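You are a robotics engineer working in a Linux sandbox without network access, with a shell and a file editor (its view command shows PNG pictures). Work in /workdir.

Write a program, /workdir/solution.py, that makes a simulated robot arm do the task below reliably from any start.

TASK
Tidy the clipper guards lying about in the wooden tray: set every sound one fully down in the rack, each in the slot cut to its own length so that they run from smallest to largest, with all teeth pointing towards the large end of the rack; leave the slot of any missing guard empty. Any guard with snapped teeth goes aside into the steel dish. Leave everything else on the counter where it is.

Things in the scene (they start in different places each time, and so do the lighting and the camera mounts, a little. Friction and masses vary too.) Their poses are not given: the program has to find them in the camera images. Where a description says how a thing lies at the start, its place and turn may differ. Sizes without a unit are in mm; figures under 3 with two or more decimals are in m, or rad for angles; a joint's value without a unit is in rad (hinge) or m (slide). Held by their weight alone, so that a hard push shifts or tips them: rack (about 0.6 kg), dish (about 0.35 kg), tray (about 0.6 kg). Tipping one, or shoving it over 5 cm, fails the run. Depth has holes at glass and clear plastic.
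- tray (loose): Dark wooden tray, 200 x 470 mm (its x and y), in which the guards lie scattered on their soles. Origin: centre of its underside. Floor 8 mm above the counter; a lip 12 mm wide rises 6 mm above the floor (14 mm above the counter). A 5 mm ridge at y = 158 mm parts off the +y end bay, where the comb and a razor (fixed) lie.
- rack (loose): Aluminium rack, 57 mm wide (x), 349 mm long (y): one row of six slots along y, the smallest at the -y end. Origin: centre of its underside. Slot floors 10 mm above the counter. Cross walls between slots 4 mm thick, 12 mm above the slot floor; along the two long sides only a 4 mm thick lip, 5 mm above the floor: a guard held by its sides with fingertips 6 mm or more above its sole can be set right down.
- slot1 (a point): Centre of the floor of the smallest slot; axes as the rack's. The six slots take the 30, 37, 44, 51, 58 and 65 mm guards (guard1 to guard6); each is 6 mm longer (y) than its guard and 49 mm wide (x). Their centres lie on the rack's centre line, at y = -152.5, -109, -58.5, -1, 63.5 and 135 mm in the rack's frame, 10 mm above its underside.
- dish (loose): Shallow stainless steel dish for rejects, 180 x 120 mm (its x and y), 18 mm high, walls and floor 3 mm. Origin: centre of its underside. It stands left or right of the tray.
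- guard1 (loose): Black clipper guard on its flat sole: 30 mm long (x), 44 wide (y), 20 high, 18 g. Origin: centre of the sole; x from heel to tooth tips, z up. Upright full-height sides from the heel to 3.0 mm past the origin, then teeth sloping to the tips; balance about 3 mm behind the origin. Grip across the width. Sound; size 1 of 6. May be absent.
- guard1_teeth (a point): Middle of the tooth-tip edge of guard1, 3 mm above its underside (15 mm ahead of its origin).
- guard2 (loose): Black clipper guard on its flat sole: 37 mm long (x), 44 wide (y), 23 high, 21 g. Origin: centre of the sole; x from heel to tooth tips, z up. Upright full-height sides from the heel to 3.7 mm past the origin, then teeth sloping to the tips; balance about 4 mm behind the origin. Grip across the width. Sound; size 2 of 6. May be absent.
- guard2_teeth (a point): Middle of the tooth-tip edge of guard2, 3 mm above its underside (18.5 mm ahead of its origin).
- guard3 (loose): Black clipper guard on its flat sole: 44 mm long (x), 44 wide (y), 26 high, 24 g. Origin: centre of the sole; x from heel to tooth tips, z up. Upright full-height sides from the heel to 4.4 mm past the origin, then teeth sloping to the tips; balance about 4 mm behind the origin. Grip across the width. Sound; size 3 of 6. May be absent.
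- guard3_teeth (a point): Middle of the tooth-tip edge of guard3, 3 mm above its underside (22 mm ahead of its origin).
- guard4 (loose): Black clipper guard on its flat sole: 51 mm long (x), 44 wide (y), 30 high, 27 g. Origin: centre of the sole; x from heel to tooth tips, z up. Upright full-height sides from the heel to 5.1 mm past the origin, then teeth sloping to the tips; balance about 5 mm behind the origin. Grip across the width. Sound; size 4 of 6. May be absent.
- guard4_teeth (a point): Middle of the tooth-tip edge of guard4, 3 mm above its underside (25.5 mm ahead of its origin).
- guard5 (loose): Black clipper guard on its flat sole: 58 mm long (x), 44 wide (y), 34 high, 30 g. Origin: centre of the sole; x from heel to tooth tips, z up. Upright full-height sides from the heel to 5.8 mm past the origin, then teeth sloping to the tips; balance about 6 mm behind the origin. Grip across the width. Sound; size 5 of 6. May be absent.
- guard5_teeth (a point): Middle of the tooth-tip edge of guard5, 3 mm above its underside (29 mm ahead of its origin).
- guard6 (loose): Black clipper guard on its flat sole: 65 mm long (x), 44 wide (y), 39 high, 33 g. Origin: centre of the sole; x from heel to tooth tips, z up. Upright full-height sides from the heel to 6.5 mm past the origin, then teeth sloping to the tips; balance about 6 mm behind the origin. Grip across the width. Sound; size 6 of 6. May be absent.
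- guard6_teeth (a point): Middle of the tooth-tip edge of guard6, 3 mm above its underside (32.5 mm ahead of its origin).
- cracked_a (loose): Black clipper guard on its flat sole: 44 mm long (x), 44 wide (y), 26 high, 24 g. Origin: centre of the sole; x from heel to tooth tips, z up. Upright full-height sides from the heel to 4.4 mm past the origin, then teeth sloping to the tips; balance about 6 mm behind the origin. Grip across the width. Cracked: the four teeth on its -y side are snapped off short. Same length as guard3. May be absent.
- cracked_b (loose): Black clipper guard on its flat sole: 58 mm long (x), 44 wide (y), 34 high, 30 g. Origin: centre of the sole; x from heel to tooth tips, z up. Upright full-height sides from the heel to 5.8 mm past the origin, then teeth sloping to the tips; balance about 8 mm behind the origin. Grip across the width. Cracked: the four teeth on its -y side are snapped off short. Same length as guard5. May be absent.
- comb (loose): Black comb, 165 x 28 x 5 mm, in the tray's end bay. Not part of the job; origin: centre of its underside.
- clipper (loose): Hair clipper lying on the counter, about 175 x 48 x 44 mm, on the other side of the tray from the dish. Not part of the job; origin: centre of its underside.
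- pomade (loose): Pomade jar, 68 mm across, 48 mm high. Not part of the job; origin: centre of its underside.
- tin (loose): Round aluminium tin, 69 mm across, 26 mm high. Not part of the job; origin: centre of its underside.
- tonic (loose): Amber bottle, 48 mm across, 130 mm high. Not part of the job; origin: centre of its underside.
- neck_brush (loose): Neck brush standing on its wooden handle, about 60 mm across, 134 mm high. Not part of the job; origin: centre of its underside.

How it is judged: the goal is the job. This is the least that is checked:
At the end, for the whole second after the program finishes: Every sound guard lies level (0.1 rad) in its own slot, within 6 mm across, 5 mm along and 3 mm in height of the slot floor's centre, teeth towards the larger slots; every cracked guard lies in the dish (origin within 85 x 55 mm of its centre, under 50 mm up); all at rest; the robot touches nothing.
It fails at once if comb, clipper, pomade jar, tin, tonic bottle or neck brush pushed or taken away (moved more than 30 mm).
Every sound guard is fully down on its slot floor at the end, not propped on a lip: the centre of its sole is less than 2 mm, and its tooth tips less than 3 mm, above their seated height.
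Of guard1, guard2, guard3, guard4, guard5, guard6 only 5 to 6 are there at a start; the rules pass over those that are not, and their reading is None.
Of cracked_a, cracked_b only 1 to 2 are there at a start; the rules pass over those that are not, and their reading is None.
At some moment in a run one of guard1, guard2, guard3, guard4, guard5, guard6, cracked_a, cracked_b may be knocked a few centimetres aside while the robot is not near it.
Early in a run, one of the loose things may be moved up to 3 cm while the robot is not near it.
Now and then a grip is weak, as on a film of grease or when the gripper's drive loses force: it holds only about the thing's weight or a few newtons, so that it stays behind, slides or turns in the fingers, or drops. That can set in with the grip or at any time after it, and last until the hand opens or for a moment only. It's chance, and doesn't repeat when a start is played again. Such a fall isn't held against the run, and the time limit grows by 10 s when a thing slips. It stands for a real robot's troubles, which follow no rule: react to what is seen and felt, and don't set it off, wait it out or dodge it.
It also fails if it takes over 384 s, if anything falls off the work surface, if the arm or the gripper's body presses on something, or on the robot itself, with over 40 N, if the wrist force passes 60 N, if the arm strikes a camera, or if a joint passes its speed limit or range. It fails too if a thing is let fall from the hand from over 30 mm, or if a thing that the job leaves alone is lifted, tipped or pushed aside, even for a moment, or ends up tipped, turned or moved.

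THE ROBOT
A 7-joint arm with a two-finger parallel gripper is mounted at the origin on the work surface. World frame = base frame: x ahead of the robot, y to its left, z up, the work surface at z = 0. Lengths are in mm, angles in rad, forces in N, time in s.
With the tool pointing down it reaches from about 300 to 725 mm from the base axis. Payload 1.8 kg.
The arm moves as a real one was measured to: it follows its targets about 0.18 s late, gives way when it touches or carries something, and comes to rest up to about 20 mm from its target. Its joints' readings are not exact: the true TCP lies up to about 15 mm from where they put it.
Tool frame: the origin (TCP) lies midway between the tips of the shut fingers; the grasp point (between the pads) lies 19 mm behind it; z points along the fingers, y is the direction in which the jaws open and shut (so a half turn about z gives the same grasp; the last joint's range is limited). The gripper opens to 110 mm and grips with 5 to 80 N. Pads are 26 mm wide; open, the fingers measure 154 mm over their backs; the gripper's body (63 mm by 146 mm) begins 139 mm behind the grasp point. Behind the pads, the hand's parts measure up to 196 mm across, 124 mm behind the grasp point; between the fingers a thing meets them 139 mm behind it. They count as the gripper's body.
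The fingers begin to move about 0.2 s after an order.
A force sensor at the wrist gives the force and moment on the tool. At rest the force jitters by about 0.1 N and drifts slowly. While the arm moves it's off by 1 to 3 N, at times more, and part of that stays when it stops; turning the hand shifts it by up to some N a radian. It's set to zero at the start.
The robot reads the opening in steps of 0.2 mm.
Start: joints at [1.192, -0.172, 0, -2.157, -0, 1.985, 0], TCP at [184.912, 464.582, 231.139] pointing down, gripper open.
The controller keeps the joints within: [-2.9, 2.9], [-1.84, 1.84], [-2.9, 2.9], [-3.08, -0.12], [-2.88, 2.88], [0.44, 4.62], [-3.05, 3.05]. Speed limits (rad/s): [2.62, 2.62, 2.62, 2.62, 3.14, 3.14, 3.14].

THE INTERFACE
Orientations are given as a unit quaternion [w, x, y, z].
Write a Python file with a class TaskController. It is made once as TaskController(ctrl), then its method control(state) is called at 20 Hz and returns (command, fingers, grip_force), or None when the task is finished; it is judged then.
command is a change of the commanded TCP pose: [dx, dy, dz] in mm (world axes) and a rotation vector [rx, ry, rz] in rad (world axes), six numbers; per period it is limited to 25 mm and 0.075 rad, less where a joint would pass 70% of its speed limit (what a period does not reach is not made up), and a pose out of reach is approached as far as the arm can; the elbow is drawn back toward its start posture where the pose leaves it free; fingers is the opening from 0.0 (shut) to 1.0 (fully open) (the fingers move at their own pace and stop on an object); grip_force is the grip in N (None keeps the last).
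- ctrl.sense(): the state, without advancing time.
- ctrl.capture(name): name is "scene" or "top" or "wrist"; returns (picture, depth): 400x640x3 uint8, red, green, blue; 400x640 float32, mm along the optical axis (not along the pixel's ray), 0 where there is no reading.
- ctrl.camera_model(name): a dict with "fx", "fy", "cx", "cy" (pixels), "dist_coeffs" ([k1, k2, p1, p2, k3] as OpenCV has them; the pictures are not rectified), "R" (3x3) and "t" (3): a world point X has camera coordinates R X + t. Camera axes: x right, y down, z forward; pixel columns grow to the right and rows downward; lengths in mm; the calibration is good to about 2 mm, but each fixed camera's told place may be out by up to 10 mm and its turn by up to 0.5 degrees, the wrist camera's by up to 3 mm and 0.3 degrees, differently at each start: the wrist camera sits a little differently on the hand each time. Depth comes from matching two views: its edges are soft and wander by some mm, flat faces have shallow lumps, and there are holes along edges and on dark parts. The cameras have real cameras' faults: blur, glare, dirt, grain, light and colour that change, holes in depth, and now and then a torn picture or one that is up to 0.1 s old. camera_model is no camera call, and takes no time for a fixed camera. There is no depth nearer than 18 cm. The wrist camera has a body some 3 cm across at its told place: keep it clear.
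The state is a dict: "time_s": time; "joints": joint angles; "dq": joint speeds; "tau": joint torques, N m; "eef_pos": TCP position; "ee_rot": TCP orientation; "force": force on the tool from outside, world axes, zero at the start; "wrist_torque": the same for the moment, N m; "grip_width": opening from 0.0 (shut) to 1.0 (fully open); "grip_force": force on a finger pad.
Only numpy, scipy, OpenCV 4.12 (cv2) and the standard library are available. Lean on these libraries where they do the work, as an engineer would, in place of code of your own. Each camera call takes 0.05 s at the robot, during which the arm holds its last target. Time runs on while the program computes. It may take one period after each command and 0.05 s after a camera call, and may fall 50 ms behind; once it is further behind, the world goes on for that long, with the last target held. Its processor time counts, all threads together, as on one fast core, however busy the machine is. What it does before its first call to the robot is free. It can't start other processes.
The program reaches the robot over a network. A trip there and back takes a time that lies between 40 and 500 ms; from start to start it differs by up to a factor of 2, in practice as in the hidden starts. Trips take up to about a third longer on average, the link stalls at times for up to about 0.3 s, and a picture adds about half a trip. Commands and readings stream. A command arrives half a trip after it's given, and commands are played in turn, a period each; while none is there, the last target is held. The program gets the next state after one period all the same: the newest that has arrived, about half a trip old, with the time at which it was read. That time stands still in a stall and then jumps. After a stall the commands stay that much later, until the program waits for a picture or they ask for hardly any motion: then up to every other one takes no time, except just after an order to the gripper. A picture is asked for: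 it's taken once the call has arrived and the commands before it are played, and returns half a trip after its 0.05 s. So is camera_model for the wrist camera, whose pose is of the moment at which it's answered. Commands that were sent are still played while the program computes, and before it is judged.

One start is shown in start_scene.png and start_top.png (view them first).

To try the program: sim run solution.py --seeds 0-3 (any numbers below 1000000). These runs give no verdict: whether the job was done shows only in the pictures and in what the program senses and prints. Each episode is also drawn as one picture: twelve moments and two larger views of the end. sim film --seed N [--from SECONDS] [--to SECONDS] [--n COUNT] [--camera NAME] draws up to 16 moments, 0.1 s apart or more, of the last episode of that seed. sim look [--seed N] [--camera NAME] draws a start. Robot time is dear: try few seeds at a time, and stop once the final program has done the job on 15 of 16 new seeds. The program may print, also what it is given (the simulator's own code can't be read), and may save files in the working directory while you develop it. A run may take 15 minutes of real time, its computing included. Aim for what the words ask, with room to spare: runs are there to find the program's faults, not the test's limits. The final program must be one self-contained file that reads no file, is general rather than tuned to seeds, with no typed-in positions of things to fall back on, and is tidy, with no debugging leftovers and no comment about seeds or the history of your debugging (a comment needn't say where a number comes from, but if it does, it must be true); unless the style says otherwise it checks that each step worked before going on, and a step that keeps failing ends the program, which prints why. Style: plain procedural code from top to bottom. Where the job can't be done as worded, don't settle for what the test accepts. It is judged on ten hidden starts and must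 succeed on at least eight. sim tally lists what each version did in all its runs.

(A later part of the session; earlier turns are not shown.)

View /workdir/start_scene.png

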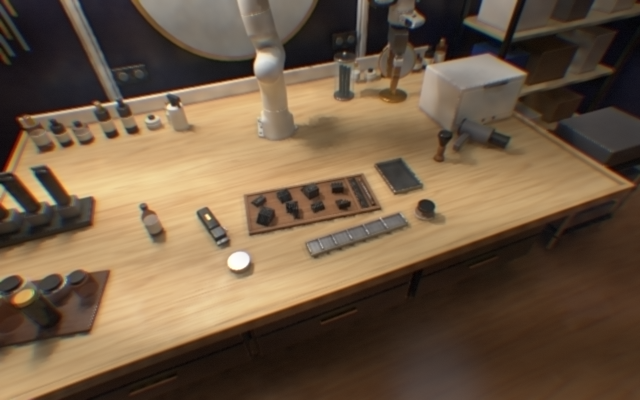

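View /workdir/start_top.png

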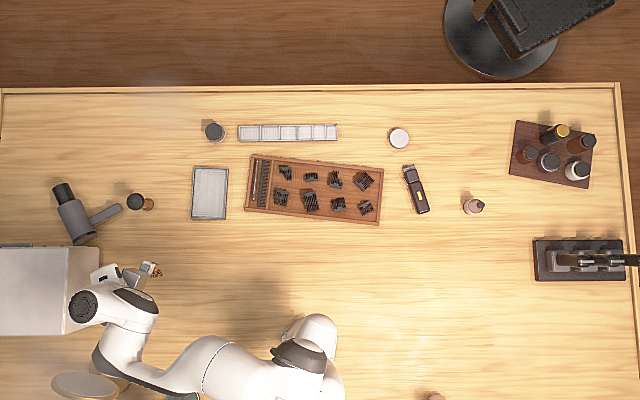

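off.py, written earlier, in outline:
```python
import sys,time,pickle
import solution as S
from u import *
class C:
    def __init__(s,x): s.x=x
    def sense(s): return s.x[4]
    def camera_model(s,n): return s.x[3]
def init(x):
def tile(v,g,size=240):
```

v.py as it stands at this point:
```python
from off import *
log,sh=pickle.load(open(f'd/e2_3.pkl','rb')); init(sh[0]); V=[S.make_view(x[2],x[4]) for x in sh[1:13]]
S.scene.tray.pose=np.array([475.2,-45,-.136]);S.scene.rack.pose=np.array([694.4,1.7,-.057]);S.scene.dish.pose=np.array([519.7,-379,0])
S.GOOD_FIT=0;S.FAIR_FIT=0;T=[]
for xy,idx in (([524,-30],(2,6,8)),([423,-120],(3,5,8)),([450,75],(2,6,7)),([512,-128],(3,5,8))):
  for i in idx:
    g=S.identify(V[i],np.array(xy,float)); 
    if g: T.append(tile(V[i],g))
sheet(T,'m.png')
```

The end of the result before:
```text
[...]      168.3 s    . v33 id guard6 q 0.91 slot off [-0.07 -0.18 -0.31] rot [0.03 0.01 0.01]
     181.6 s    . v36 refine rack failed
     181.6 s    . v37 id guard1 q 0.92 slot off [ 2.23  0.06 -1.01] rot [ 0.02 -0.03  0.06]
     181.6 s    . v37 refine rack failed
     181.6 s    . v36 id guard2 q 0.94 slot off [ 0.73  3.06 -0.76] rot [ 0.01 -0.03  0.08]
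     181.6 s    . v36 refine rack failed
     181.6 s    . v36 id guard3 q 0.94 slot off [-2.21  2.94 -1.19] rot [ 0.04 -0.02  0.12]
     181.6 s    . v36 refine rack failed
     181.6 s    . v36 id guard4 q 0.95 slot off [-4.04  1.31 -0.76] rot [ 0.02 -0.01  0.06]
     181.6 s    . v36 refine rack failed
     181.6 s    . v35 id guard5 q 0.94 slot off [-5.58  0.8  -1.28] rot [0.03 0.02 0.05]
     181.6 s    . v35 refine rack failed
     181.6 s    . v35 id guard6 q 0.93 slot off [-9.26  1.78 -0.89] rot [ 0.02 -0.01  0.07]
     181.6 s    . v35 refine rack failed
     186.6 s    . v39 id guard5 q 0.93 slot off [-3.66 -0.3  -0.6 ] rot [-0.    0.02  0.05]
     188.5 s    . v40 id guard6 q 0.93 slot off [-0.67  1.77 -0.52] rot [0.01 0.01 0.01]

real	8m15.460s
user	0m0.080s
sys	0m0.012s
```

```bash
cd /workdir; cat >> off.py <<'E'
def load(s):
    global REC
    m,L,V,EV=pickle.load(open(f'd/r{s}.pkl','rb')); init(('',0,0,m[0],m[1])); REC=V; S.scene.guards=[]
    for i in range(5): view(i)
    return L,V,EV
def view(i,poses=True):
    d,st,cz,P=REC[i]; S.bot.counter_z=cz; v=S.make_view(d.astype(np.float32)/20,st)
    if poses:
        for t,p in zip((S.scene.tray,S.scene.rack,S.scene.dish),P): t.pose=None if p is None else p.copy()
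    return v
def show(v,lo=-3,hi=50): return cm(np.where(v.valid,v.points[...,2],np.nan),lo,hi)
E
cat > v.py <<'E'
from off import *
L,V,EV=load(2); o=[show(view(i)) for i in (25,26,27,29,30,42)]
cv2.imwrite('m.png',np.vstack([np.hstack(o[i:i+2]) for i in (0,2,4)]))
L,V,EV=load(3); vs=[view(i) for i in range(32,36)]; H=S.height_map(vs); cv2.imwrite('m2.png',cv2.resize(cm(H,-3,50),None,fx=3,fy=3,interpolation=0))
E
python3 v.py; sed -n '/picking up guard1/,+8p' d/r2.txt; sed -n '/picking up cracked_b/,+8p' d/r4.txt;  sed -n '/picking up guard1/,+8p' d/r4.txt | head -9
```

View /workdir/m.png

View /workdir/m2.png

```text
     125.9 s  picking up guard1
     130.2 s    . lower short 2.4 maxlat [1.07 0.51] end [-0.48  0.02 -2.37] rot [-0.03 -0.03 -0.16] dF [-0.21  0.09  0.15]
     135.7 s    . v25 held [ 1.26 -0.   11.89] up [-0.02 -0.   -1.  ] q 0.85 exp [ 1.54 -0.   11.67] w 41.3
     138.2 s    . v26 held [ 1.45 -0.   11.91] up [-0.04  0.   -1.  ] q 0.87 exp [ 1.26 -0.   11.89] w 41.3
     141.6 s    . lower short 1.4 maxlat [0.6  0.51] end [ 0.31  0.04 -1.43] rot [-0.01 -0.17  0.27] dF [-0.02  0.03  0.05]
     144.4 s    . v27 id guard2 q 0.77 slot off [  0.06 -39.39  13.49] rot [-3.   -0.05  0.89]
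     144.4 s  guard1 does not lie as it should
     157.3 s    . v29 refine rack failed
     157.3 s    . v30 id guard2 q 0.65 slot off [-18.41  -8.84  -4.06] rot [-0.36 -0.29  1.37]
      92.9 s  picking up cracked_b
      98.7 s    . lower short 0.1 maxlat [0.24 1.09] end [-0.12  0.02 -0.1 ] rot [-0.1  -0.06 -0.05] dF [ 0.04 -0.02 -0.03]
     105.5 s    . v20 held [-17.14  -0.     9.86] up [-0.  0. -1.] q 0.86 exp [-15.9  -0.    9.4] w 42.1
     109.0 s    . lower short 1.3 maxlat [1.67 1.4 ] end [-1.15  0.92 -1.35] rot [ 0.42  0.63 -0.22] dF [-0.29 -0.08  4.42]
     112.4 s    . v21 id guard5 q 0.40 [469.95 275.59   3.  ] up [0. 0. 1.]
     112.4 s  cracked_b does not lie as it should
     126.1 s    . v25 id guard2 q 0.91 slot off [-5.22 -1.53 -1.45] rot [ 0.04 -0.04  0.04]
     126.1 s    . v24 id guard5 q 0.94 slot off [ 3.56  2.88 -1.05] rot [ 0.02 -0.   -0.  ]
     126.1 s    . v23 id guard6 q 0.94 slot off [ 1.05  3.13 -1.17] rot [ 0.03 -0.   -0.  ]
     175.1 s  picking up guard1
     178.7 s    . lower short 0.5 maxlat [1.34 0.17] end [-0.03 -0.14 -0.53] rot [-0.1   0.14 -0.32] dF [-0.14 -0.18 -0.01]
     183.7 s    . v35 held [1.87 0.   9.72] up [-0.04 -0.   -1.  ] q 0.85 exp [1.96 0.   9.83] w 41.3
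     187.2 s    . v36 held [ 2.02  0.   10.36] up [ 0.  0. -1.] q 0.82 exp [1.87 0.   9.72] w 41.3
     192.4 s    . lower short 0.8 maxlat [2.43 0.78] end [-2.26 -0.14 -0.83] rot [-0.02  0.19 -0.01] dF [-0.01  0.18  0.44]
     195.4 s    . v37 id guard2 q 0.77 slot off [ -0.04 -38.41  13.45] rot [ 3.02  0.04 -0.84]
     195.4 s  guard1 does not lie as it should
     208.3 s  the dish was not found
     218.9 s  the dish was not found
```

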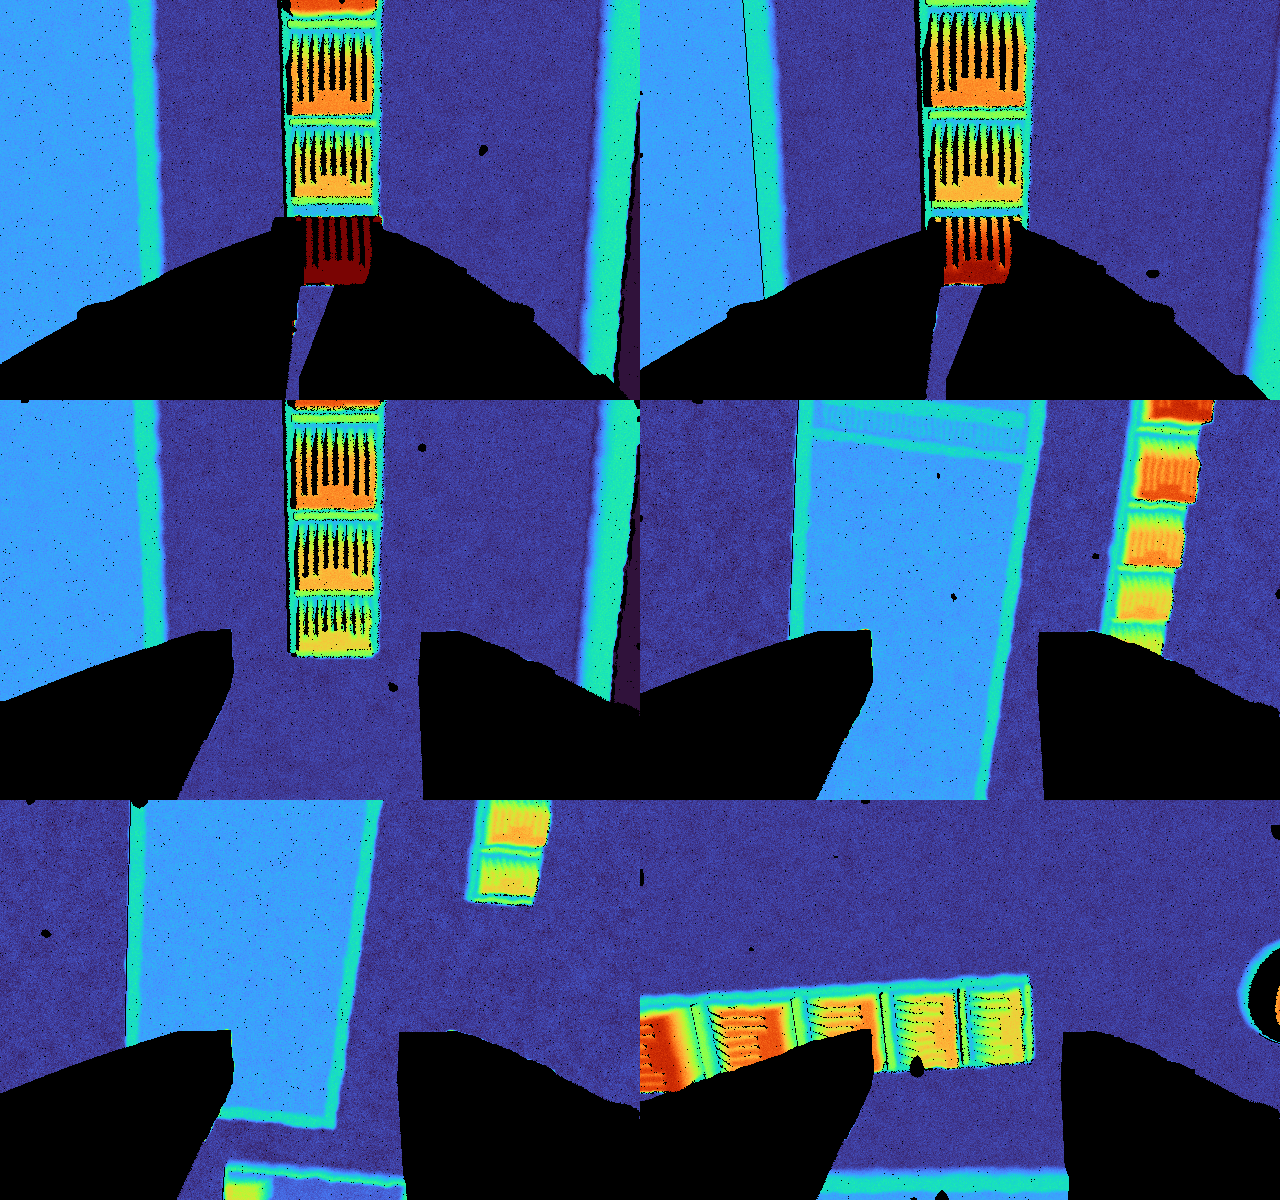

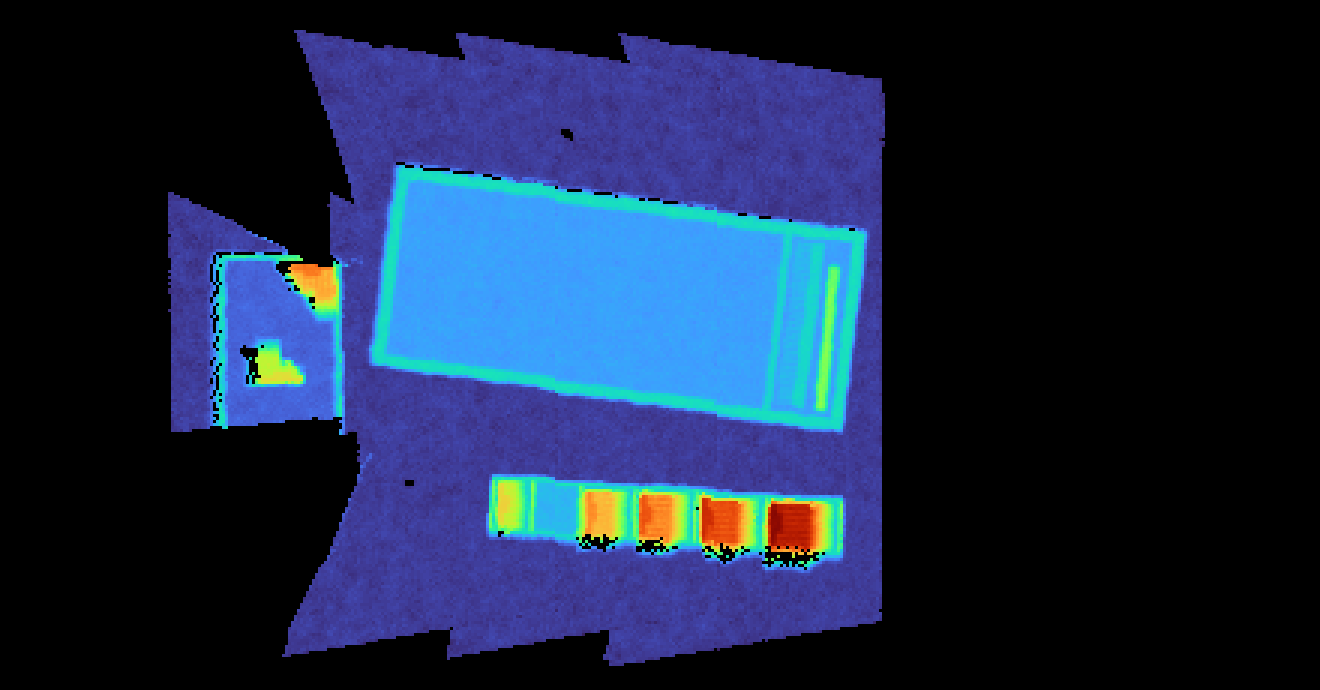

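```bash
cd /workdir; sed -n '/255.2 s/,/342.8 s/p' d/r4.txt | cut -c1-150; cat d/r[2-5].txt | grep "lower short" | awk '{print $6,$8,$9,$10}' | tr -d '[]' | awk '{printf "%s/%s/%s ", $1,$2,$3}'; cat > v.py <<'E'
from off import *
L,V,EV=load(5); T=np.array([l[0]['time_s'] for l in L]); k=(T>60)&(T<106); E=np.array([l[3] for l in L])[k]; P=np.array([l[1] for l in L])[k]; Tr=np.array([l[4] for l in L])[k]
plot([('z',P[:,2]),('ex ey ez',np.clip(E[:,:3].T,-4,4)),('rot',np.clip(E[:,3:].T,-.02,.02)),('trim',Tr[:,:3].T),('trimr',Tr[:,3:].T),('F',np.array([l[0]['force'] for l in L])[k].T)],'m.png',h=170)
E
python3 v.py
```

View /workdir/m.png

```text
     255.2 s    . v63 id guard2 q 0.73 slot off [ -0.44 -37.76  13.4 ] rot [-3.02 -0.02  0.81]
     255.2 s    . grip room inf gap 62.0 w 44.0 z [ 0.    0.44 -0.9 ] in guard [-9.92  0.    6.14]
     255.2 s  picking up guard2
     261.9 s    . lower short -0.4 maxlat [2.39 8.97] end [0.31 0.72 0.37] rot [-0.64  0.67 -0.39] dF [-0.05 -0.13  0.1 ]
     263.9 s  setting guard2 down on the tray for a new grip
     271.5 s    . lower short 1.1 maxlat [3.51 4.38] end [-1.64  0.85 -1.1 ] rot [ 0.61 -0.22 -0.76] dF [-0.05 -0.31  0.11]
     276.1 s    . v64 id guard1 q 0.86 [ 484.86 -109.44   22.36] up [-0.78  0.03 -0.63]
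     276.1 s    . grip room inf gap 62.0 w 44.0 z [-0.12 -0.42 -0.9 ] in guard [-5.62 -0.    8.4 ]
     276.1 s  picking up guard1
     283.0 s    . lower short 0.2 maxlat [2.53 8.94] end [ 0.64 -1.17 -0.2 ] rot [-0.13  0.09  0.19] dF [ 0.11 -0.4  -0.1 ]
     285.0 s  setting guard1 down on the tray for a new grip
     291.0 s    . lower short 1.6 maxlat [2.84 2.46] end [-1.96 -1.3  -1.55] rot [-0.04  0.97  0.24] dF [-0.06 -0.31 -0.01]
     295.9 s    . v65 id guard1 q 0.76 [ 502.42 -112.92    8.  ] up [0. 0. 1.]
     297.7 s    . v66 id guard1 q 0.78 [ 502.26 -114.24    8.  ] up [0. 0. 1.]
     297.7 s  picking up guard1
     303.5 s    . lower short -0.5 maxlat [1.27 1.12] end [ 1.19 -0.65  0.47] rot [ 0.13 -0.34  0.32] dF [ 0.18  0.1  -0.04]
     308.1 s    . v67 held [3.53 0.   8.99] up [-0.03 -0.   -1.  ] q 0.86 exp [ 1.77 -0.    8.83] w 39.8
     311.4 s    . v68 held [ 3.3  -0.    9.13] up [ 0.02 -0.   -1.  ] q 0.89 exp [3.53 0.   8.99] w 39.8
     311.4 s  setting guard1 down on the tray for a new grip
     317.7 s    . lower short 2.0 maxlat [1.06 0.95] end [-0.29  0.1  -1.99] rot [ 0.04 -0.06  0.07] dF [-0.15 -0.02 -0.09]
     320.9 s    . v69 id guard1 q 0.80 [ 488.26 -101.61    8.  ] up [0. 0. 1.]
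     320.9 s  picking up guard1
     324.5 s    . lower short 1.7 maxlat [0.74 1.12] end [-0.03 -0.9  -1.66] rot [-0.59  0.1   0.16] dF [ 0.16 -0.14  0.04]
     329.0 s    . v70 held [ 1.12 -0.   11.14] up [-0.  0. -1.] q 0.84 exp [ 1.11 -0.   10.96] w 39.1
     331.7 s    . v71 held [ 1.3  -0.   11.74] up [ 0.04 -0.   -1.  ] q 0.85 exp [ 1.12 -0.   11.14] w 39.1
     337.4 s    . lower short 1.1 maxlat [1.79 1.84] end [-1.79  0.56 -1.13] rot [0.12 0.16 0.01] dF [-0.08 -0.23  0.56]
     340.3 s    . v72 id guard1 q 0.91 slot off [ 0.87  0.97 -0.82] rot [ 0.01 -0.01 -0.01]
     340.3 s  guard1 is in place
     342.8 s    . v73 id guard2 q 0.89 slot off [-0.01  0.51 -0.62] rot [ 0.03 -0.01  0.01]
1.3/1.02/0.71 1.3/0.55/0.58 0.8/0.83/1.45 2.3/2./2.22 1.6/1.21/1.04 1.6/0.63/0.7 2.1/0.91/0.49 1.5/0.26/0.53 2.9/1.39/0.59 1.8/0.35/1.33 2.4/1.07/0.51 1.4/0.6/0.51 1.3/1.11/0.16 1.6/1.57/0.96 7.5/11.25/10.24 16.5/2.63/7.04 1.1/1.06/0.89 1.4/0.69/2.41 1.3/0.41/1.3 0.3/0.86/0.36 1.3/0.93/1.02 0.1/0.17/0.67 1.1/0.64/0.34 0.9/0.41/1.1 1.7/0.82/0.59 1.2/0.23/0.54 1.8/0.97/2.02 2.9/0.41/0.69 2.2/0.82/1.22 1.3/0.83/2.9 1.2/1.15/0.99 1.6/0.38/1.15 1.3/0.82/1.38 1.4/0.61/0.24 0.4/1.02/1.15 0.8/0.42/1.12 0.1/0.24/1.09 1.3/1.67/1.4 0.7/1.36/0.86 0.9/1.29/1.66 2.9/1.35/1.23 1.6/0.47/0.76 0.5/1.34/0.17 0.8/2.43/0.78 -0.4/2.39/8.97 1.1/3.51/4.38 0.2/2.53/8.94 1.6/2.84/2.46 -0.5/1.27/1.12 2.0/1.06/0.95 1.7/0.74/1.12 1.1/1.79/1.84 2.0/1./0.9 0.7/0.23/1.07 1.0/0.97/0.9 0.4/0.48/0.49 0.8/0.55/0.93 1.4/1.88/0.92 0.9/1.64/1.23 1.7/1.82/1.41 -0.1/0.57/1.15 1.5/0.52/1.47 1.3/0.74/1.31 0.7/0.21/1.07 1.4/0.57/1.69 1.1/0.44/0.63 2.0/0.59/1.08 1.5/0.55/0.56
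```

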